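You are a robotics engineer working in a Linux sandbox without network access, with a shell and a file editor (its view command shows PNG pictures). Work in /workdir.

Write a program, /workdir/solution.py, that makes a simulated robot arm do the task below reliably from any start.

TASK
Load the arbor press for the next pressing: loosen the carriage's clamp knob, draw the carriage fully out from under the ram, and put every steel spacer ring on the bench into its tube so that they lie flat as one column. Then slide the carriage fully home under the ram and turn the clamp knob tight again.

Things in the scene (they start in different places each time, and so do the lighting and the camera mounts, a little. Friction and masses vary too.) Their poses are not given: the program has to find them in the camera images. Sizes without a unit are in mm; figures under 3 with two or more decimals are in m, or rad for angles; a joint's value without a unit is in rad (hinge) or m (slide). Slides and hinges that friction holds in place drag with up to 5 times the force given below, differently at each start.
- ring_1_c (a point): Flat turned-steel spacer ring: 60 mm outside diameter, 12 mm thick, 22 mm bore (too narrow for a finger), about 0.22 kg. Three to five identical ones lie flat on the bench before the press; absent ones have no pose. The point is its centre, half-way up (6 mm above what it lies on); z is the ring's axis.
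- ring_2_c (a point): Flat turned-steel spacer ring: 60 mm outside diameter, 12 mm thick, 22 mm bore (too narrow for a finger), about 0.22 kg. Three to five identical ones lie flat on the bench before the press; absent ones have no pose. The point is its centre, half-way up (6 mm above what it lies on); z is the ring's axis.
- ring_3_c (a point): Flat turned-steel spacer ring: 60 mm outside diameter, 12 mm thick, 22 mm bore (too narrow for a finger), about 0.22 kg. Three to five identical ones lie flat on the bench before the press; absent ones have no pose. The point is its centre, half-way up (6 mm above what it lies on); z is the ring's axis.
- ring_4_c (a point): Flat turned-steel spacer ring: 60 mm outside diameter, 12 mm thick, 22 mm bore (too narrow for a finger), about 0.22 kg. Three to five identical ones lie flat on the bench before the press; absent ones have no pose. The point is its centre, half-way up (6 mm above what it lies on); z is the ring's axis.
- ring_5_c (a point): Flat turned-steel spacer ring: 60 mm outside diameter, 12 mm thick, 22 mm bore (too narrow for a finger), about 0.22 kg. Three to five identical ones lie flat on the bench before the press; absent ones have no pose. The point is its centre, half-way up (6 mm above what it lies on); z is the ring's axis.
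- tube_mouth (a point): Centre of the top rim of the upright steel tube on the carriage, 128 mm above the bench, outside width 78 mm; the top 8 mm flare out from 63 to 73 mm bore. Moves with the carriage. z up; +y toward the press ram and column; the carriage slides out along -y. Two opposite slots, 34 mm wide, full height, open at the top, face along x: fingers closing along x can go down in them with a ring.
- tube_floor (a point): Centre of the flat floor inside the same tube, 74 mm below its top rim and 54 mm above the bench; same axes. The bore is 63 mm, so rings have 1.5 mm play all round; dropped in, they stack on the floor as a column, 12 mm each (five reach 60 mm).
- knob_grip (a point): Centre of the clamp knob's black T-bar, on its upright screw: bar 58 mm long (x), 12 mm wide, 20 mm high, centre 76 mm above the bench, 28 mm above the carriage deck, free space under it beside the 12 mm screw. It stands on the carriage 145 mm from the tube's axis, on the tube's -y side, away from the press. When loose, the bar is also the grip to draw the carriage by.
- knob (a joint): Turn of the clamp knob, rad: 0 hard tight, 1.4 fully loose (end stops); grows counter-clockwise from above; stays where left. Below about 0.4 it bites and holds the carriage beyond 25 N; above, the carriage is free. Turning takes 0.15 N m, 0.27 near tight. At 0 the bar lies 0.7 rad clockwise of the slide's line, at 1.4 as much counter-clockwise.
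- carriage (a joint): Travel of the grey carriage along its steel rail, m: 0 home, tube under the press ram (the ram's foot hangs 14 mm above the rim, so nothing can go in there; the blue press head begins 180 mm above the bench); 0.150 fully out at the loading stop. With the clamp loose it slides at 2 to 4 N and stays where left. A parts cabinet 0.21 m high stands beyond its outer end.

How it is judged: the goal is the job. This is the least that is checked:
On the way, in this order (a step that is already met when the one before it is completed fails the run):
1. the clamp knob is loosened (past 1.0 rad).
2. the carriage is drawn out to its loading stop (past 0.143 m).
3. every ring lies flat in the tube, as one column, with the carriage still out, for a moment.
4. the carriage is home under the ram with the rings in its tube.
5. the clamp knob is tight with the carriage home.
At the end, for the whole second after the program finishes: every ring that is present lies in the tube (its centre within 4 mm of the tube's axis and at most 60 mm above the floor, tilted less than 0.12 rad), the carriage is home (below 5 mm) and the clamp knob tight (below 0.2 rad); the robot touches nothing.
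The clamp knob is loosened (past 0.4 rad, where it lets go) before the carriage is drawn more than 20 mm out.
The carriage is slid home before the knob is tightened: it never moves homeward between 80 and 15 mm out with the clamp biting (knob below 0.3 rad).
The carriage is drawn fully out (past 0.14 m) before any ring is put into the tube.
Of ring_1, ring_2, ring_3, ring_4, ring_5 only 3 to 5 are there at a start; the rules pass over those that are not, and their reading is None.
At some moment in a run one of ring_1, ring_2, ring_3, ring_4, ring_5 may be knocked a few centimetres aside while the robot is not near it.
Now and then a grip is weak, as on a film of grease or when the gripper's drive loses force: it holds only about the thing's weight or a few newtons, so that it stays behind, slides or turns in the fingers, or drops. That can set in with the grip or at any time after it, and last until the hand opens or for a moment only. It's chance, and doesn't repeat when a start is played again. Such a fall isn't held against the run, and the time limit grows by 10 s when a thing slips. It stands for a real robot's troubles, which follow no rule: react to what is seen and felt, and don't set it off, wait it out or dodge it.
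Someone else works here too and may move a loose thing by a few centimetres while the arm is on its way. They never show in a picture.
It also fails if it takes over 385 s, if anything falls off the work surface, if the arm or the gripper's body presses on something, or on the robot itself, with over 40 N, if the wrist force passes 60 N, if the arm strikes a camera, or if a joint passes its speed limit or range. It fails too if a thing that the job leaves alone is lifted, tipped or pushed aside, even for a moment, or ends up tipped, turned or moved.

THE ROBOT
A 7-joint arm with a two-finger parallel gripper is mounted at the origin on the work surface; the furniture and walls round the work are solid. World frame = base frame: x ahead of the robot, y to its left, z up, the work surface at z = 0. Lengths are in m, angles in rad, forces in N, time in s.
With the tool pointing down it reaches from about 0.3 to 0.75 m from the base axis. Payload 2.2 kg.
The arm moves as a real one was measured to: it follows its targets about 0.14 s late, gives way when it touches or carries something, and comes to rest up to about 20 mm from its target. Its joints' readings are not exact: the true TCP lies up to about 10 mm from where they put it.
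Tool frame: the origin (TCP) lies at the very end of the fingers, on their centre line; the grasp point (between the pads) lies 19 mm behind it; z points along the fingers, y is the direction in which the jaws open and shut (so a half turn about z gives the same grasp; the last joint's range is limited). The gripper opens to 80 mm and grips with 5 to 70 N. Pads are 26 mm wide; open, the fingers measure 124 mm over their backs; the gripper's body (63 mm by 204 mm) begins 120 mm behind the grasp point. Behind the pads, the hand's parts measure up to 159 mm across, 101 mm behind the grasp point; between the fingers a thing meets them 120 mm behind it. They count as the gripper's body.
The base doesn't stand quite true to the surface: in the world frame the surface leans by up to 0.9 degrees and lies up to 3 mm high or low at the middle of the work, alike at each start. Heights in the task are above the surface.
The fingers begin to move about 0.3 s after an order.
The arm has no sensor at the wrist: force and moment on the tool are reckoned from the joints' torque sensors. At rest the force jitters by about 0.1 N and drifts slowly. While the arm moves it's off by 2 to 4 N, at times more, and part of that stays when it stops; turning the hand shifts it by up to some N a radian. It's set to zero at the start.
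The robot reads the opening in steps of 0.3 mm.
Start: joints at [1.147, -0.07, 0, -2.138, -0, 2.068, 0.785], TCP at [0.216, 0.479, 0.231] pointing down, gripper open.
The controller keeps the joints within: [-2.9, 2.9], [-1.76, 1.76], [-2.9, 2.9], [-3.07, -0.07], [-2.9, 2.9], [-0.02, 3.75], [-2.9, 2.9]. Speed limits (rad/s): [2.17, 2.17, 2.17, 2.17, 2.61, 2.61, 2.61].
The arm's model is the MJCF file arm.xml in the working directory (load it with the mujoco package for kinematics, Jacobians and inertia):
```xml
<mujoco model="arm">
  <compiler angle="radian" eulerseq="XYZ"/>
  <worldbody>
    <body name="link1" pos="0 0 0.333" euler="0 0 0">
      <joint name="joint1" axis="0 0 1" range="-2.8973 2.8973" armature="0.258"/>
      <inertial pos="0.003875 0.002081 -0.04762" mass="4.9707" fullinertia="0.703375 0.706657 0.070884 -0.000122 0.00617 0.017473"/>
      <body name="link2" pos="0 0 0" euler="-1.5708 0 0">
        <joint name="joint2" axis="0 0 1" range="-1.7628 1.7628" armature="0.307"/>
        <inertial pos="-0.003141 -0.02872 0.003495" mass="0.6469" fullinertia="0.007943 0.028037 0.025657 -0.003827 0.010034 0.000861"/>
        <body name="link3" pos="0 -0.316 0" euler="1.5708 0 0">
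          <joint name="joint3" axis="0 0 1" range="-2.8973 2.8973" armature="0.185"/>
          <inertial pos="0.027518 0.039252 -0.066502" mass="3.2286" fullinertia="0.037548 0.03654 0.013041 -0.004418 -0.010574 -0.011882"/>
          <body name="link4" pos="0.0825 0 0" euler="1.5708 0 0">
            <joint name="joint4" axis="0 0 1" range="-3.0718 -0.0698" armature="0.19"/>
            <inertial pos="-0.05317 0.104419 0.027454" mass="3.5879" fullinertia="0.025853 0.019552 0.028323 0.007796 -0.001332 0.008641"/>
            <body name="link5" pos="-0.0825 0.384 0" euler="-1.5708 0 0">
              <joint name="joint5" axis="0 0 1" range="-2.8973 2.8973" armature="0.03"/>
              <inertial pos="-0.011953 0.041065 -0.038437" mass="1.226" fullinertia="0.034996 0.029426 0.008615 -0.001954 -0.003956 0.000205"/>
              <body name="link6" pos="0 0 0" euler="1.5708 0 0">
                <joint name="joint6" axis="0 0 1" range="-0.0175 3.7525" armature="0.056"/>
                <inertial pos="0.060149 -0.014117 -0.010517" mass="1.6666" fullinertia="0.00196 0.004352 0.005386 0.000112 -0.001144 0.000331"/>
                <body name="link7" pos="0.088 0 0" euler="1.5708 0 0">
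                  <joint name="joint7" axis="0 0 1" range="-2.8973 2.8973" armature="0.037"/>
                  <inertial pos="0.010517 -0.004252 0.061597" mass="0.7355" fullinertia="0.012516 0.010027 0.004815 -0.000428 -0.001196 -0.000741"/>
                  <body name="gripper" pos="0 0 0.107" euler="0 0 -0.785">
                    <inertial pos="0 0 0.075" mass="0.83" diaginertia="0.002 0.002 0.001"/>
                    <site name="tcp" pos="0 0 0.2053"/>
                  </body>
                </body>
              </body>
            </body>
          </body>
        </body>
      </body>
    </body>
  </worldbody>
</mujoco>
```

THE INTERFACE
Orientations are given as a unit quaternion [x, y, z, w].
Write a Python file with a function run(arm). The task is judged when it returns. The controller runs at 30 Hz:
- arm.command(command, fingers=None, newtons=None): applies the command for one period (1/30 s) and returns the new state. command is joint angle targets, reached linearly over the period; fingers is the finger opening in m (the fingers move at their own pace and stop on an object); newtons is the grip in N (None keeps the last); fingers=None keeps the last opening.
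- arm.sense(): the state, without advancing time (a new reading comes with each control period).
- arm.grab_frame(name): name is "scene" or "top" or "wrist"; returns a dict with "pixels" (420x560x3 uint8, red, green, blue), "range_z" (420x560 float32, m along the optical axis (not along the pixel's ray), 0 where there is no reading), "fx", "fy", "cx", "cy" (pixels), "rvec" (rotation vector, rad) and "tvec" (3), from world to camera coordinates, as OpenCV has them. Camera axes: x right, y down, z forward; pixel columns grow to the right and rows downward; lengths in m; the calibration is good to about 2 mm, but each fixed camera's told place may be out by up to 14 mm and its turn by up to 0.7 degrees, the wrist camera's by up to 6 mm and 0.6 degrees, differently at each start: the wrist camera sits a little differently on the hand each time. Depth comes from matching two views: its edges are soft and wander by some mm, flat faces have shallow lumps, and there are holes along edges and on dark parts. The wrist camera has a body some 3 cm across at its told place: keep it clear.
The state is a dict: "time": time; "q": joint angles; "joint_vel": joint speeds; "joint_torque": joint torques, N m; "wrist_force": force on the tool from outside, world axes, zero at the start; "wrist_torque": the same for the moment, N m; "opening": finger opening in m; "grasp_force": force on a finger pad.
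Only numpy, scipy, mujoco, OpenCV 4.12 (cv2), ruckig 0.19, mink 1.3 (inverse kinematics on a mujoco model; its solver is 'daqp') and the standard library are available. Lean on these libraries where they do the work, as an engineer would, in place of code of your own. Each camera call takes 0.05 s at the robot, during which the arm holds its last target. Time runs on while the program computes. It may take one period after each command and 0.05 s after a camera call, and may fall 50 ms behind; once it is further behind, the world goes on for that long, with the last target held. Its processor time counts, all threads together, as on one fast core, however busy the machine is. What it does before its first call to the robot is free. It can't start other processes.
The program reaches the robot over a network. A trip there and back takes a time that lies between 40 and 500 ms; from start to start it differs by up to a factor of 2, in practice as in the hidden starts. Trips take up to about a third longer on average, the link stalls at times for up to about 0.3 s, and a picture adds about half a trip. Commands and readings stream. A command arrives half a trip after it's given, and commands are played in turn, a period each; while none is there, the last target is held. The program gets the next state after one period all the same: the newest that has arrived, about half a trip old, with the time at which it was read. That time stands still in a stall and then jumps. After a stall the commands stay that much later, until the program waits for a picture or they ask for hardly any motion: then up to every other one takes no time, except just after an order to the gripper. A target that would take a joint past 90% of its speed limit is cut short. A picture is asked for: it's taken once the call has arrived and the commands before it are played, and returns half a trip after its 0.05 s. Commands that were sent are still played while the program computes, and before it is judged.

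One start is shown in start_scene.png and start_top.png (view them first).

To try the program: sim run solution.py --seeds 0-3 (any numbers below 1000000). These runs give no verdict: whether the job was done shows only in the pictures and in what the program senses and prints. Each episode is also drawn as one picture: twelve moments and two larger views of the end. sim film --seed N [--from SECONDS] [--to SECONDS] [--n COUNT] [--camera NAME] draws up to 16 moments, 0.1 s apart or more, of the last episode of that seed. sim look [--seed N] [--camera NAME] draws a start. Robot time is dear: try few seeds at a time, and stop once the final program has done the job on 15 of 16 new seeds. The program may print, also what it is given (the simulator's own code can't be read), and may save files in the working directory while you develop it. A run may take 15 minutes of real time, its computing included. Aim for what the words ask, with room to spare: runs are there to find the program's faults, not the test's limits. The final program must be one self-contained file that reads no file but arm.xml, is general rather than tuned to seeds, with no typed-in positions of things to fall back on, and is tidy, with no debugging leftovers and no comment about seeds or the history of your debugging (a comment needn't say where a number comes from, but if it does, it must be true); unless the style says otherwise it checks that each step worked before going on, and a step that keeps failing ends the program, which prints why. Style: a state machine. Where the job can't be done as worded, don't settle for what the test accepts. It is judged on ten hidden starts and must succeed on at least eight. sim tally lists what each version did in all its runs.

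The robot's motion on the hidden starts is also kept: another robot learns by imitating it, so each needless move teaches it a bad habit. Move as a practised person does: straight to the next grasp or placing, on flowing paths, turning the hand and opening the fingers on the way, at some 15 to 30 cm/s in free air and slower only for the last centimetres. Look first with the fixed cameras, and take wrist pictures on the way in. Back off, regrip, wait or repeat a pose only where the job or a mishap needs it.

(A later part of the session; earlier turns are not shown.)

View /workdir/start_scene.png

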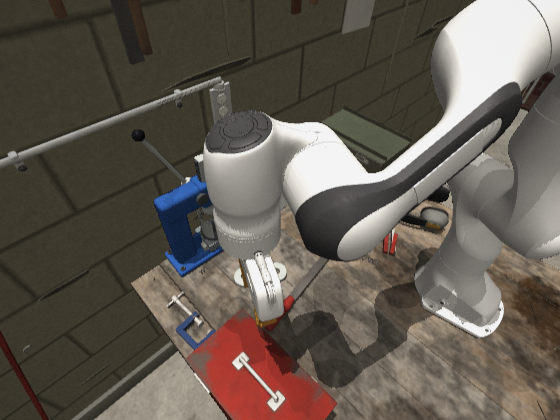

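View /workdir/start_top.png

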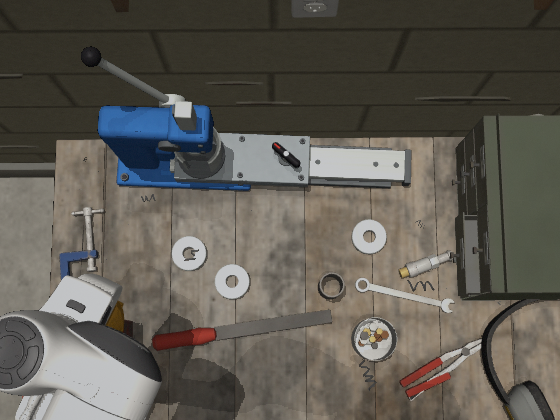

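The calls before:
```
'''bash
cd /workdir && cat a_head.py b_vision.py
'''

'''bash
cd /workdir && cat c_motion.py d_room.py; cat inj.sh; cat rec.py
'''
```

```text
"""Load the arbor press: free the carriage, fill its tube with the rings, run it home, clamp it.

A pose is [x, y, z, yaw, tilt] of the TCP: yaw is the heading of the tool's x axis (the side
the wrist camera is on) and tilt leans the hand about the jaw axis, away from that heading.
"""
from collections import Counter, deque, namedtuple
from functools import partial

import cv2
import mink
import mujoco
import numpy as np
import ruckig
from scipy.optimize import least_squares
from scipy.spatial.transform import Rotation
from scipy.stats import theilslopes

DT = 1 / 30
UP = np.array([0.0, 0.0, 1.0])

# Sizes of the things, m and rad.
RING_RADIUS, RING_BORE, RING_THICK, RING_WEIGHT = 0.030, 0.011, 0.012, 2.16
TUBE_RADIUS, TUBE_RIM, TUBE_FLOOR, SLOT_WIDTH = 0.039, 0.128, 0.054, 0.034
DECK, BAR_TOP, BAR_LENGTH, BAR_WIDTH = 0.048, 0.086, 0.058, 0.012
KNOB_TO_TUBE, STROKE, KNOB_IN_LINE = 0.145, 0.150, 0.7
PAD_WIDTH = 0.026


class Failure(Exception):
    """A step cannot be done; the message says why."""


def unit(angle):
    return np.array([np.cos(angle), np.sin(angle), 0.0])


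def wrap(angle, period=2 * np.pi):
    return (angle + period / 2) % period - period / 2


def pose_at(point, yaw, tilt=0.0):
    return np.array([*point, yaw, tilt])


def shifted(pose, offset):
    return pose + np.array([*offset, 0.0, 0.0])


def tool_axes(pose):
    return Rotation.from_euler("ZXY", [pose[3], np.pi, pose[4]]).as_matrix()


def flat_distance(a, b):
    return np.linalg.norm(np.asarray(a)[..., :2] - np.asarray(b)[..., :2], axis=-1)


# ---------------------------------------------------------------------------- seeing

Ring = namedtuple("Ring", "centre normal seen")  # seen: share of its face that was in view
Knob = namedtuple("Knob", "top heading")         # middle of the bar's top face, line of the bar
CIRCLE = np.array([unit(angle) for angle in np.linspace(0, 2 * np.pi, 24, endpoint=False)])


class View:
    """One picture, with its pixels as world points and as heights above the bench."""

    def __init__(self, frame, mount_error=np.zeros(3), bench=None):
        to_camera = cv2.Rodrigues(np.asarray(frame["rvec"], float))[0]
        self.axes = to_camera.T
        self.origin = self.axes @ (mount_error - np.asarray(frame["tvec"], float))
        self.focal = np.array([frame["fx"], frame["fy"]])
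        self.middle = np.array([frame["cx"], frame["cy"]])
        self.rgb = frame["pixels"]
        self.grey = cv2.cvtColor(self.rgb, cv2.COLOR_RGB2GRAY).astype(np.float32)
        self.hsv = cv2.cvtColor(self.rgb, cv2.COLOR_RGB2HSV)
        self.depth = cv2.medianBlur(np.asarray(frame["range_z"], np.float32), 3)
        rows, cols = np.indices(self.depth.shape, dtype=np.float32)
        rays = cv2.merge([(cols - np.float32(self.middle[0])) / np.float32(self.focal[0]),
                          (rows - np.float32(self.middle[1])) / np.float32(self.focal[1]),
                          np.ones_like(rows)])
        self.points = cv2.transform(rays * self.depth[..., None], np.c_[self.axes, self.origin])
        orange = cv2.inRange(self.hsv, (12, 128, 20), (26, 255, 255)) > 0
        self.finger_masks = blobs(orange & (self.depth < 0.26), 3000)
        hand = ((self.depth > 0) & (self.depth < 0.15) & (rows > 0.8 * len(rows))).astype(np.uint8)
        for finger in self.finger_masks:
            cv2.fillConvexPoly(hand, cv2.convexHull(cv2.findNonZero(finger.astype(np.uint8))), 1)
        self.fingers = grow(hand, 11)
        self.valid = (self.depth > 0) & ~self.fingers
        self.bench = self.fit_bench(bench)
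        self.height = self.points[..., 2] - self.bench_z(self.points)

    def fit_bench(self, prior):
        """Plane z = a x + b y + c of the bench; the prior stands if too little of it shows."""
        points = self.points[::6, ::6][self.valid[::6, ::6]].astype(float)
        design = np.c_[points[:, :2], np.ones(len(points))]
        plane = np.zeros(3) if prior is None else prior
        for band in (0.04, 0.02, 0.01, 0.005, 0.004) if prior is None else (0.018, 0.009, 0.005, 0.003, 0.002):
            near = abs(points[:, 2] - design @ plane) < band
            if near.sum() < 400:
                break
            plane = np.linalg.lstsq(design[near], points[near, 2], rcond=None)[0]
        return plane

    def bench_z(self, points):
        a, b, c = (float(term) for term in self.bench)
        return a * points[..., 0] + b * points[..., 1] + c

    def surface(self, rings=()):
        """Points and heights, less those of the rings and the false ones that trail off tall edges."""
        step = cv2.morphologyEx(self.depth, cv2.MORPH_GRADIENT, np.ones((3, 3), np.uint8))
        covered = np.zeros(self.depth.shape, np.uint8)
        for ring in rings:
            edge = ring.centre + (RING_RADIUS + 0.002) * CIRCLE[:, :2] @ plane_axes(ring.normal)
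            half = ring.normal * RING_THICK / 2
            pixels, depth = self.project(np.r_[edge + half, edge - half])
            if depth.min() > 0.1:
                cv2.fillConvexPoly(covered, cv2.convexHull(np.rint(pixels).astype(np.int32)), 1)
        solid = self.valid & (step < 0.07 * self.depth) & ~grow(covered, 3)
        return self.points[solid], self.height[solid]

    def project(self, points):
        local = (points - self.origin) @ self.axes
        return local[..., :2] / local[..., 2:] * self.focal + self.middle, local[..., 2]

    def sample(self, image, points):
        """The image's values at a 2-D array of world points; NaN outside the picture."""
        pixels = self.project(points)[0].astype(np.float32)
        return cv2.remap(np.asarray(image, np.float32), pixels, None, cv2.INTER_LINEAR,
                         borderValue=np.nan)

    def beyond(self, points):
        """How far behind each point the seen surface lies; NaN where there is no reading."""
        depth = np.where(self.valid, self.depth, np.float32(np.nan))
        return self.sample(depth, points) - self.project(points)[1]

    def at_height(self, pixel, height):
        """Where a pixel's ray is at the given height above the bench."""
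        ray = self.axes @ np.append((np.asarray(pixel) - self.middle) / self.focal, 1)
        drop = self.origin[2] - self.bench_z(self.origin) - height
        return self.origin + ray * drop / (self.bench[:2] @ ray[:2] - ray[2])


def grow(mask, size):
    return cv2.dilate(mask.astype(np.uint8), np.ones((size, size), np.uint8)) > 0


def blobs(mask, least):
    """The connected parts of a mask that have at least so many pixels, as masks."""
    count, labels, stats, _ = cv2.connectedComponentsWithStats(mask.astype(np.uint8), connectivity=4)
    return [labels == i for i in range(1, count) if stats[i, cv2.CC_STAT_AREA] >= least]


def fit_plane(points, eye):
    """Centroid, normal (toward the eye) and roughness of the plane through most of the points."""
    kept = points = points.astype(float)
    for _ in range(3):
        middle = kept.mean(0)
        normal = np.linalg.eigh(np.cov(kept.T))[1][:, 0]
        off = abs((points - middle) @ normal)
        kept = points[off <= max(2.5 * np.median(off), 0.0005)]
    return middle, normal * np.copysign(1, normal @ (eye - middle)), np.percentile(off, 80)


def plane_axes(normal):
    first = np.cross([0.0, 1.0, 0.0] if abs(normal[1]) < 0.9 else UP, normal)
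    first /= np.linalg.norm(first)
    return np.array([first, np.cross(normal, first)])


def wrist_mount_error(view, tcp, axes, opening):
    """The wrist camera's true place minus its told place (camera axes), from the fingertips."""
    if len(view.finger_masks) != 2:
        return None
    mask = np.any(view.finger_masks, axis=0)
    split = int(view.project(tcp)[0][0])
    colours = view.rgb.astype(float)
    corners = []
    for side, columns in ((1, slice(0, split)), (-1, slice(split, None))):
        top = np.flatnonzero(mask[:, columns].any(1))[0]
        rows, edge = np.arange(top + 6, top + 30), []
        for row in rows:
            inner = np.flatnonzero(mask[row, columns])[-1 if side > 0 else 0] + columns.start
            run = colours[row, inner + side * np.arange(-2, 4)]
            change = run[0] - run[-1]
            covered = np.clip((run - run[-1]) @ change / (change @ change + 1), 0, 1).sum()
            edge.append(inner + side * (covered - 2.5))
        line = theilslopes(edge, rows, method="joint")[:2]
        if np.median(abs(edge - np.polyval(line, rows))) > 0.8 or abs(line[0]) > 0.2:
            return None
        corners.append([np.polyval(line, top - 0.5), top - 0.5])
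    rays = np.c_[(np.array(corners) - view.middle) / view.focal, [1, 1]]
    seen = rays.mean(0) * opening / (rays[1, 0] - rays[0, 0])
    error = view.axes.T @ (tcp + axes[:, 0] * PAD_WIDTH / 2 - view.origin) - seen
    return error if np.linalg.norm(error) < 0.012 else None


def ring_edges(view, top, normal, reach):
    """Fit the outer edge and the bore of a ring's top face in the grey picture.

    Returns the face's centre and the share of radial lines on which an edge agrees with it.
    """
    axes = plane_axes(normal)
    angles = np.linspace(0, 2 * np.pi, 48, endpoint=False)
    spokes = np.c_[np.cos(angles), np.sin(angles)]
    steps = np.arange(-reach, reach + 1e-6, 0.00025)
    grey = np.where(view.fingers, np.float32(np.nan), np.log(view.grey + 10))
    found = []
    for radius, inward in ((RING_RADIUS, 1), (RING_BORE, -1)):
        lines = top + (spokes @ axes)[:, None] * (radius + steps)[None, :, None]
        profile = view.sample(grey, lines)
        fall = np.nan_to_num(inward * (profile[:, :-4] - profile[:, 4:]))
        for spoke, row in zip(spokes, fall):
            if row.max() > 0.04:
                found.append([*(spoke * (radius + steps[row.argmax() + 2])), radius])
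    if len(found) < 20:
        return top, 0.0
    found = np.array(found)

    def misfit(x):
        return np.linalg.norm(found[:, :2] - x[:2], axis=1) - found[:, 2] * x[2]

    fit = least_squares(misfit, [0, 0, 1.0], loss="cauchy", f_scale=0.0005,
                        x_scale=[0.001, 0.001, 0.03], max_nfev=12)
    if abs(fit.x[2] - 1) > 0.08:
        return top, 0.0
    return top + fit.x[:2] @ axes, np.sum(abs(fit.fun) < 0.0012) / (2 * len(spokes))


def radial_band(inner, outer, size):
    """Template, at 1 mm a pixel, of the points between two radii."""
    radius = np.hypot(*(np.indices((size, size)) - size // 2)) / 1000
    band = ((radius >= inner) & (radius <= outer)).astype(np.float32)
    return band / band.sum()


FACE, BORE, COLLAR = (radial_band(*radii, 77) for radii in ((0.014, 0.027), (0, 0.007), (0.034, 0.038)))


def peaks(score, least, spacing):
    """Row and column of the score's maxima, best first."""
    score = score.copy()
    while score.max() > least:
        row, col = np.unravel_index(score.argmax(), score.shape)
        yield row, col
        cv2.circle(score, (int(col), int(row)), spacing, float(least), -1)


def rings_from_afar(view):
    """Rings lying flat on the bench in a fixed camera's picture: bright annuli a little above it."""
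    low = view.valid & (abs(view.height) < 0.02)
    corner, far = np.percentile(view.points[low][::20, :2], [0.5, 99.5], axis=0)
    grid = np.moveaxis(np.mgrid[corner[0]:far[0]:0.001, corner[1]:far[1]:0.001, 0:1][..., 0], 0, -1)
    grid[..., 2] = view.bench_z(grid) + RING_THICK
    shade = np.log(view.grey + 10) - view.hsv[..., 1] / np.float32(128)
    shade = np.nan_to_num(view.sample(shade, grid), nan=float(np.median(shade)))
    face = cv2.filter2D(shade, -1, FACE)
    score = np.minimum(face - cv2.filter2D(shade, -1, BORE), face - cv2.filter2D(shade, -1, COLLAR))
    rings = []
    for row, col in peaks(score, 0.15, 30):
        around = grid[max(row - 20, 0):row + 21:4, max(col - 20, 0):col + 21:4]
        if not 0.001 < np.median(view.sample(view.height, around)) < 0.02:
            continue
        top, agreement = ring_edges(view, grid[row, col], UP, 0.004)
        if agreement > 0.6:
            rings.append(Ring(top - UP * RING_THICK / 2, UP, 0.0))
    return rings


def rings_close_up(view, near=None):
    """Rings at any height and lean in a wrist picture (or a part of it): flat annular faces in its depth."""
    depth = cv2.GaussianBlur(view.depth, (5, 5), 0)
    bend = cv2.blur(abs(cv2.Laplacian(depth, -1, ksize=5)), (3, 3)) / 16
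    smooth = (bend < 0.0035 * depth) & view.valid & (view.height > 0.006) & (view.height < 0.2)
    if near is not None:
        smooth &= (flat_distance(view.points, near) < 0.05) & (abs(view.points[..., 2] - near[2]) < 0.04)
    rings = []
    for patch in blobs(smooth[::2, ::2], 60):
        points = view.points[::2, ::2][patch]
        middle, normal, roughness = fit_plane(points[::1 + len(points) // 400], view.origin)
        axes = plane_axes(normal)
        spread = (points - middle) @ axes.T
        low, high = spread.min(0) - 0.03, spread.max(0) + 0.03
        if roughness > 0.0015 or not 0.085 < max(high - low) < 0.26:
            continue
        grid = middle + np.moveaxis(np.mgrid[low[0]:high[0]:0.001, low[1]:high[1]:0.001], 0, -1) @ axes
        beyond = view.beyond(grid)
        level, sunk = (abs(beyond) < 0.003).astype(np.float32), (beyond > 0.005).astype(np.float32)

        def share(image, band):
            return cv2.filter2D(image, -1, band, borderType=cv2.BORDER_CONSTANT)

        seen = share(level, FACE)
        score = seen - 3 * share(sunk, FACE) - share(level, BORE) - share(level, COLLAR)
        score[(share(sunk, COLLAR) < 0.2) | (share(sunk, BORE) < 0.15)] = 0
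        for row, col in peaks(score, 0.35, 40):
            top, agreement = ring_edges(view, grid[row, col], normal, 0.004)
            if agreement > 0.25:
                top, _ = ring_edges(view, top, normal, 0.0015)
                rings.append(Ring(top - normal * RING_THICK / 2, normal, seen[row, col]))
    distinct = []
    for ring in sorted(rings, key=lambda ring: -ring.seen):
        if all(np.linalg.norm(ring.centre - other.centre) > 0.01 for other in distinct):
            distinct.append(ring)
    return distinct


def rings_on_edge(view):
    """Rings standing upright on the bench in a wrist picture: narrow crests that curve down like one."""
    crests = view.valid & (abs(view.height - 2 * RING_RADIUS + 0.002) < 0.006)
    angles = np.radians([-55, -45, -35, -15, 0, 15, 35, 45, 55])[:, None]
    rings = []
    for crest in blobs(crests, 120):
        points = view.points[crest].astype(float)
        across, along = np.c_[np.linalg.eigh(np.cov(points[:, :2].T))[1].T, [0, 0]]
        low, high = np.percentile(points @ np.c_[across, along], [2, 98], axis=0)
        width, length = high - low
        if not (0.006 < width < 0.018 and 0.028 < length < 0.05):
            continue
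        centre = (low + high) / 2 @ [across, along]
        centre[2] = view.bench_z(centre) + RING_RADIUS
        spokes = (np.sin(angles) * along + np.cos(angles) * UP)[None]
        on_rim = np.mean(abs(view.beyond(centre + RING_RADIUS * spokes)) < 0.005)
        free_above = np.mean(view.beyond(centre + (RING_RADIUS + 0.012) * spokes) > 0.007)
        if on_rim > 0.75 and free_above > 0.6:
            rings.append(Ring(centre, across * np.copysign(1, across @ (view.origin - centre)), on_rim))
    return rings


def press_from_afar(view):
    """The knob (a black bar over the deck near the blue press) and the heading from it to the press."""
    blue = (cv2.inRange(view.hsv, (95, 120, 30), (120, 255, 255)) > 0) & view.valid & (view.height > 0.18)
    if blue.sum() < 200:
        raise Failure("the press is not in the top picture")
    head = view.points[blue & (view.height > np.percentile(view.height[blue], 60) - 0.01)]
    head = np.percentile(head, [3, 97], axis=0).mean(0)
    distance = flat_distance(view.points, head)
    deck = view.valid & (abs(view.height - DECK - 0.01) < 0.025) & (distance > 0.13) & (distance < 0.42)
    deck = cv2.blur(deck.astype(np.float32), (21, 21)) > 0.7
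    closed = cv2.morphologyEx(view.grey, cv2.MORPH_CLOSE, np.ones((15, 15), np.uint8))
    marked = (view.grey < 0.45 * closed) & (view.grey < 55) | (view.hsv[..., 1] > 140)
    marked = cv2.morphologyEx(marked.astype(np.uint8), cv2.MORPH_CLOSE, np.ones((7, 7), np.uint8))
    best = None
    for blob in blobs(deck & (marked > 0), 60):
        outline = cv2.findContours(blob.astype(np.uint8), cv2.RETR_EXTERNAL, cv2.CHAIN_APPROX_NONE)[0][0]
        points = np.array([view.at_height(pixel, BAR_TOP) for pixel in outline[:, 0]])
        line = np.linalg.eigh(np.cov(points[:, :2].T))[1]
        width, length = np.ptp(points[:, :2] @ line, axis=0)
        misfit = abs(length - BAR_LENGTH) + abs(width - BAR_WIDTH)
        if misfit < 0.035 and (best is None or misfit < best[0]):
            best = misfit, Knob(points.mean(0), np.arctan2(line[1, 1], line[0, 1]))
    if best is None:
        raise Failure("the clamp knob is not in the top picture")
    toward = head - best[1].top
    return best[1], np.arctan2(toward[1], toward[0])


def knob_close_up(view, near):
    """The bar in a wrist picture, or None: its bright screw end, and the red stripe on one arm."""
    close = flat_distance(view.points, near) < 0.2
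    raised = view.valid & close & (abs(view.height - BAR_TOP) < 0.007)
    hue, saturation = view.hsv[..., 0], view.hsv[..., 1]
    red = ((hue < 8) | (hue > 172)) & (saturation > 130) & (view.hsv[..., 2] > 40) & grow(raised, 9)
    for stripe in sorted(blobs(red, 15), key=np.sum, reverse=True):
        pixel = np.argwhere(stripe).mean(0)[::-1]
        apart = flat_distance(view.points, view.at_height(pixel, BAR_TOP))
        bar = raised & (apart < 0.03)
        if bar.sum() < 80:
            continue
        dark, bright = np.percentile(view.grey[bar], [25, 93])
        ends = blobs(bar & (apart > 0.01) & (view.grey > (dark + bright) / 2) & (saturation < 90), 30)
        if not ends:
            continue
        screw = max(ends, key=np.sum)
        height = np.percentile(view.height[screw], 70)
        top = view.at_height(np.argwhere(screw).mean(0)[::-1], height)
        arm = view.at_height(pixel, height) - top
        if 0.014 < np.linalg.norm(arm) < 0.026:
            return Knob(top, np.arctan2(arm[1], arm[0]))
    return None


def slide_heading(view, knob, guess):
    """The heading along which the long edges of the deck and the rail line up best."""
    near = view.valid & (flat_distance(view.points, knob.top) < 0.2)
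    edges = []
    for level in (DECK - 0.005, DECK / 2):
        above = near & (view.height > level)
        lower = ~view.fingers & ((view.depth == 0) | (view.height <= level))
        edges.append(view.points[above & grow(lower, 3) & (view.height < DECK + 0.005)])
    edges = np.concatenate(edges) - knob.top
    headings = guess + np.arange(-0.25, 0.25, 0.002)
    sharpness = []
    for heading in headings:
        counts = np.histogram(edges @ unit(heading + np.pi / 2), 320, (-0.08, 0.08))[0]
        sharpness.append(np.sum(np.convolve(counts, np.hanning(9)) ** 2))
    return headings[np.argmax(np.convolve(sharpness, np.hanning(9), "same"))]


def tube_close_up(view, near):
    """The centre of the tube's mouth from the part of its rim that shows past a held ring, or None."""
    level = cv2.erode((view.valid & (abs(view.points[..., 2] - near[2]) < 0.005)).astype(np.uint8), None)
    arcs = blobs((level > 0) & (flat_distance(view.points, near) < 0.1), 120)
    if not arcs:
        return None
    rim = view.points[max(arcs, key=np.sum)].astype(float)
    middle_radius = TUBE_RADIUS - 0.0025
    fit = least_squares(lambda centre: flat_distance(rim, centre) - middle_radius, near[:2],
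                        loss="soft_l1", f_scale=0.001, x_scale=0.001)
    if np.std(fit.fun) > 0.0025:
        return None
    return np.append(fit.x, near[2])


def column_close_up(view, tube):
    """How many rings lie flat in the tube, seen from above it; None if something is askew in it."""
    radius = flat_distance(view.points, tube)
    inside = view.valid & (radius > 0.014) & (radius < 0.026)
    if inside.sum() < 300:
        return None
    rings = (view.points[inside, 2] - tube[2] + TUBE_RIM - TUBE_FLOOR) / RING_THICK
    count = round(float(np.median(rings)))
    return count if 0 <= count <= 5 and np.mean(abs(rings - count) < 0.3) > 0.85 else None
```

```text
# ---------------------------------------------------------------------------- moving

# One straight piece of a path. The next piece may begin up to `blend` before this one ends.
Leg = namedtuple("Leg", "goal speed blend", defaults=(0.27, 0.05))
POSE_SCALE = np.array([1, 1, 1, 0.2, 0.4])  # metres of path that a unit of each pose term counts as


def plan(start, legs):
    """Poses, one a period, along jerk-limited legs that overlap so that the corners flow."""
    pieces, begin, previous = [], 0, None
    for leg in legs:
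        change = leg.goal - start
        length = np.linalg.norm(change * POSE_SCALE)
        if length < 1e-4:
            continue
        limits, profile = ruckig.InputParameter(1), ruckig.Trajectory(1)
        limits.target_position, limits.max_velocity = [length], [leg.speed]
        limits.max_acceleration, limits.max_jerk = [0.9], [7.0]
        ruckig.Ruckig(1).calculate(limits, profile)
        times = np.minimum(np.arange(0, profile.duration + DT, DT), profile.duration)
        done = np.array([profile.at_time(t)[0][0] for t in times])
        steps = np.diff(done)
        if previous:
            last_steps, blend = previous
            braking = np.argmax(last_steps[::-1] > 0.98 * last_steps.max()) + 1
            within = np.searchsorted(np.cumsum(last_steps[::-1]), blend)
            begin += len(last_steps) - min(braking, within)
        pieces.append((begin, steps[:, None] / length * change))
        previous, start = (steps, leg.blend), leg.goal
    moves = np.zeros((max((begin + len(piece) for begin, piece in pieces), default=1), 5))
    for begin, piece in pieces:
        moves[begin:begin + len(piece)] += piece
    return start - moves.sum(0) + np.cumsum(moves, axis=0)


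class Robot:
    """Makes the soft, sticky arm follow TCP poses.

    The arm acts as springs in its joints and at its flange, with dry friction in every joint.
    Each target is therefore led by the stretch that the expected torques need, and a slow
    integrator takes up what is left. The figures were fitted to recorded motion of this arm.
    """

    JOINT_SPRING = np.diag([40.0, 30, 50, 25, 35, 25, 10])
    JOINT_DAMPER = np.diag([6.3, 6.6, 5.1, 5.8, 4.0, 2.1, 1.1])
    FLANGE_SPRING = np.diag([400.0, 400, 400, 15, 15, 15])
    FLANGE_DAMPER = np.diag([37.0, 37, 37, 2, 2, 2])
    FRICTION = np.array([0.74, 1.34, 0.72, 0.8, 0.96, 0.48, 0.35])
    TORQUE_BIAS = np.array([0.25, 0.75, 0.27, -1.05, 0.06, -0.31, 0.07])
    UNCARRIED_WEIGHT = 4.0
    LATENCY = 27  # periods within which a command shows in the readings

    def __init__(self, arm):
        self.model = mujoco.MjModel.from_xml_path("arm.xml")
        self.model.opt.gravity[:] = 0  # the arm's own controller carries its weight
        self.data = mujoco.MjData(self.model)
        self.configuration = mink.Configuration(self.model)
        self.reach = mink.FrameTask("tcp", "site", 1.0, 0.5, lm_damping=1e-3)
        self.upright_elbow = mink.PostureTask(self.model, 0.02 * np.eye(7)[2])
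        self.upright_elbow.set_target(np.zeros(7))
        self.arm = arm
        self.state = arm.sense()
        self.q = np.array(self.state["q"])
        self.pose = self.actual()
        self.velocity = np.zeros(7)
        self.sliding = np.zeros(7)
        self.trim = np.zeros(7)
        self.history = deque([self.q] * self.LATENCY, self.LATENCY)
        self.load = np.zeros(6)  # force and moment the tool is meant to exert
        self.stretch = np.zeros(6)
        self.touching = False
        self.order = None, None

    @property
    def force(self):
        return np.asarray(self.state["wrist_force"])

    @property
    def opening(self):
        return self.state["opening"]

    def actual(self):
        """The TCP's pose by the latest readings."""
        tcp, axes = self.tool_frame()
        yaw = np.arctan2(axes[0, 1], -axes[1, 1])
        return pose_at(tcp, wrap(yaw - np.pi / 2) + np.pi / 2, np.arcsin(axes[2, 0]))

    def tool_frame(self):
        self.data.qpos[:] = self.state["q"]
        mujoco.mj_kinematics(self.model, self.data)
        return self.data.site_xpos[0].copy(), self.data.site_xmat[0].reshape(3, 3).copy()

    def fingers(self, opening, newtons=None):
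        """Order the fingers with the next command."""
        self.order = opening, newtons

    def solve(self, pose):
        turn = mink.SO3.from_matrix(tool_axes(pose))
        self.reach.set_target(mink.SE3.from_rotation_and_translation(turn, pose[:3]))
        self.configuration.update(self.q)
        for _ in range(2):
            step = mink.solve_ik(self.configuration, [self.reach, self.upright_elbow], 1.0, "daqp", 1e-8)
            self.configuration.integrate_inplace(step, 1.0)
        return self.configuration.q

    def tracking_error(self):
        """Joint offset from the nearest point of the recently commanded path."""
        path = np.array(self.history)[:-2]
        spans, offsets = np.diff(path, axis=0), self.state["q"] - path[:-1]
        along = np.clip(np.sum(spans * offsets, 1) / (np.sum(spans ** 2, 1) + 1e-12), 0, 1)
        errors = spans * along[:, None] - offsets
        return errors[np.argmin(np.sum(errors ** 2, 1))]

    def step(self, pose):
        """Command one period. The target trails the pose by a period, to know its speed and acceleration."""
        model, data = self.model, self.data
        q = self.solve(pose) if np.any(pose != self.pose) else self.q
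        velocity = (q - self.q) / DT
        data.qpos[:], data.qvel[:] = self.q, (velocity + self.velocity) / 2
        mujoco.mj_forward(model, data)
        data.qacc[:] = (velocity - self.velocity) / DT
        flange, tool, inertial = np.zeros((6, 7)), np.zeros((6, 7)), np.zeros(7)
        mujoco.mj_jacBody(model, data, flange[:3], flange[3:], model.body("gripper").id)
        mujoco.mj_jacSite(model, data, tool[:3], tool[3:], 0)
        mujoco.mj_mulM(model, data, inertial, data.qacc)
        spring = self.JOINT_SPRING + flange.T @ self.FLANGE_SPRING @ flange
        damper = self.JOINT_DAMPER + flange.T @ self.FLANGE_DAMPER @ flange
        self.sliding += (np.sign(velocity) - self.sliding) * np.minimum(abs(velocity) / 0.015, 0.7)
        self.stretch += 0.25 * (self.load - self.stretch)
        self.trim *= 1 - 0.3 * DT
        if not self.touching:
            self.trim = np.clip(self.trim + 0.6 * DT * spring @ self.tracking_error(), -0.6, 0.6)
        torque = (inertial + data.qfrc_bias + damper @ data.qvel + self.FRICTION * self.sliding + self.trim
                  + self.TORQUE_BIAS + self.UNCARRIED_WEIGHT * flange[2] + tool.T @ self.stretch)
        target = np.clip(self.q + np.linalg.solve(spring, torque), *model.jnt_range.T)
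        self.state = self.arm.command(target, *self.order)
        self.pose, self.q, self.velocity, self.order = pose, q, velocity, (None, None)
        self.history.append(q)

    def follow(self, poses, stop=None, finish=None):
        """Run along the poses. If stop() comes true, brake on the path and return False.

        finish is a finger order, given so that the fingers start as the hand arrives.
        """
        for index, pose in enumerate(poses):
            if stop and stop():
                for ahead in np.cumsum([0.85, 0.7, 0.55, 0.4, 0.25, 0.1]):
                    at = np.clip(index - 1 + ahead, 0, len(poses) - 1)
                    self.step(poses[int(at)] + at % 1 * (poses[int(np.ceil(at))] - poses[int(at)]))
                return False
            if finish and index == max(len(poses) - 7, 0):
                self.fingers(*finish)
            self.step(pose)
        return True

    def move(self, *legs, stop=None, finish=None):
        return self.follow(plan(self.pose, legs), stop, finish)

    def wait(self, seconds, until=None):
        """Hold the pose for at most so long; True as soon as until() is."""
        for _ in range(round(seconds / DT)):
            if until and until():
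                return True
            self.step(self.pose)
        return False

    def picture(self, name):
        """Stop for a picture. The next move starts from where the hand has come to rest."""
        self.wait(2 * DT)
        frame = self.arm.grab_frame(name)
        self.state = self.arm.sense()
        if np.abs(self.state["joint_vel"]).max() < 0.05:
            self.pose = np.r_[self.actual()[:3], self.pose[3:]]
            self.q = self.solve(self.pose)
        self.history.extend([self.q] * self.LATENCY)
        return frame


# ---------------------------------------------------------------------------- keeping clear

def finger_outline(opening):
    """Points on the wedge-shaped fingers, in the tool frame."""
    return np.array([[x, side * (opening / 2 + out * min(0.005 + 0.42 * back, 0.04)), -back]
                     for back in (0, 0.01, 0.02, 0.035, 0.05, 0.07, 0.09) for side in (-1, 1)
                     for x in np.linspace(-0.5, 0.5, 5) * PAD_WIDTH for out in (0, 0.5, 1)])


HAND_OUTLINE = np.array(
    [[x, y, -0.139] for x in (-0.032, 0.032) for y in np.linspace(-0.102, 0.102, 11)]
    + [[x, y, -0.12] for x in (-0.02, 0.02) for y in (-0.08, 0.08)]
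    + [[x, y, -0.168] for x in (0.058, 0.09) for y in (-0.018, 0.018)])  # the wrist camera
RING_OUTLINE = RING_RADIUS * CIRCLE + 0.003 * UP


class HeightMap:
    """How high things stand above the bench, on a grid over the arm's reach."""

    CELL, CORNER, SHAPE = 0.002, np.array([0.0, -0.4]), (400, 560)
    TALL = 0.14  # what stands higher is fixed, and stays in the map once seen

    def __init__(self):
        self.heights = np.zeros(self.SHAPE, np.float32)

    def cells(self, points):
        index = np.rint((points[..., :2] - self.CORNER) / self.CELL).astype(int)
        return tuple(np.clip(index[..., axis], 0, self.SHAPE[axis] - 1) for axis in (0, 1))

    def note(self, points, heights, overview=False):
        """Enter what a picture shows. Only the overview adds tall things; later ones refine their edges."""
        fresh = np.full(self.SHAPE, -1, np.float32)
        np.maximum.at(fresh, self.cells(points), np.maximum(heights, 0))
        if not overview:
            fresh[(fresh > self.TALL) & ~grow(self.heights > self.TALL, 9)] = -1
        keep = (fresh < 0) | (self.heights > np.maximum(fresh, self.TALL))
        self.heights = np.where(keep, self.heights, fresh)

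    def with_discs(self, *discs):
        """A copy in which each (centre, radius, height) is drawn."""
        copy = HeightMap()
        for centre, radius, height in sorted(discs, key=lambda disc: disc[2]):
            row, col = self.cells(centre)
            cv2.circle(copy.heights, (int(col), int(row)), round(radius / self.CELL), float(height), -1)
        copy.heights = np.maximum(copy.heights, self.heights)
        return copy

    def round_about(self, centre, radius):
        """Indices of the cells within the radius, and their offsets from the centre."""
        steps = np.arange(-radius, radius + self.CELL, self.CELL / 2)
        offsets = np.stack(np.meshgrid(steps, steps), -1).reshape(-1, 2)
        offsets = offsets[np.linalg.norm(offsets, axis=1) <= radius]
        return self.cells(centre[:2] + offsets), offsets

    def erase(self, centre, radius, up_to):
        """Take out what is no higher than that within the radius."""
        cells, _ = self.round_about(centre, radius)
        self.heights[cells] *= self.heights[cells] > up_to

    def way_out(self, centre, radius, above):
        """The level shift that takes a disc out from beside, or under, what stands above that height."""
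        cells, offsets = self.round_about(centre, radius)
        offsets = offsets[self.heights[cells] > above]
        if len(offsets) < 12:
            return np.zeros(3)
        away = -offsets.mean(0) / (np.linalg.norm(offsets.mean(0)) + 1e-9)
        return np.append(away, 0) * (radius + 0.002 - np.linalg.norm(offsets, axis=1).min())

    def headroom(self, points, margin):
        """For each row of points (z above the bench), the least gap over anything within the margin."""
        size = 2 * round(margin / self.CELL) + 1
        grown = cv2.dilate(self.heights, cv2.getStructuringElement(cv2.MORPH_ELLIPSE, (size, size)))
        return np.min(points[..., 2] - grown[self.cells(points)], axis=-1)


cat solution.py rec.py hook.py > inj_$2.py; echo "SPEC=$1" >> inj_$2.py; sim run inj_$2.py --seeds $2 | grep -v '^ *\[\|DBG'

import pickle as _pk, time as _tm, traceback as _tb
class _Rec:
    def __init__(s,a): s.a=a;s.log=[];s.fr=[];s.job=None
    def sense(s): return s.a.sense()
    def command(s,q,f=None,n=None):
        if 'HOOK' in globals(): f,n=HOOK(s,f,n)
        st=s.a.command(q,f,n);s.log.append((q.copy(),st,s.job.robot.pose.copy(),f));return st
    def grab_frame(s,n):
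        f=s.a.grab_frame(n);s.fr.append((f,s.a.sense(),n,len(s.log),s.name,s.job.tube,list(s.job.mount_errors)));return f
def run(arm):
    cv2.setNumThreads(1);np.set_printoptions(precision=4,suppress=True,linewidth=200)
    r=_Rec(arm);j=r.job=Job(r);st=j.survey;r.marks=[]
    try:
        while st:
            r.name=getattr(st,'func',st).__name__;r.marks.append((r.name,len(r.log),round(j.robot.state['time'],1)));st=st()
    except Exception: print(_tb.format_exc())
    print(' '.join(f'{n}@{t}' for n,i,t in r.marks));print('total',j.total,'mount',np.array(j.mount_errors)*1000)
    fn=f'/workdir/data/r_{_tm.time_ns()}.pkl';print(fn)
    _pk.dump(dict(log=r.log,fr=r.fr,marks=r.marks,map=j.map.heights,heading=j.heading),open(fn,'wb'))
```

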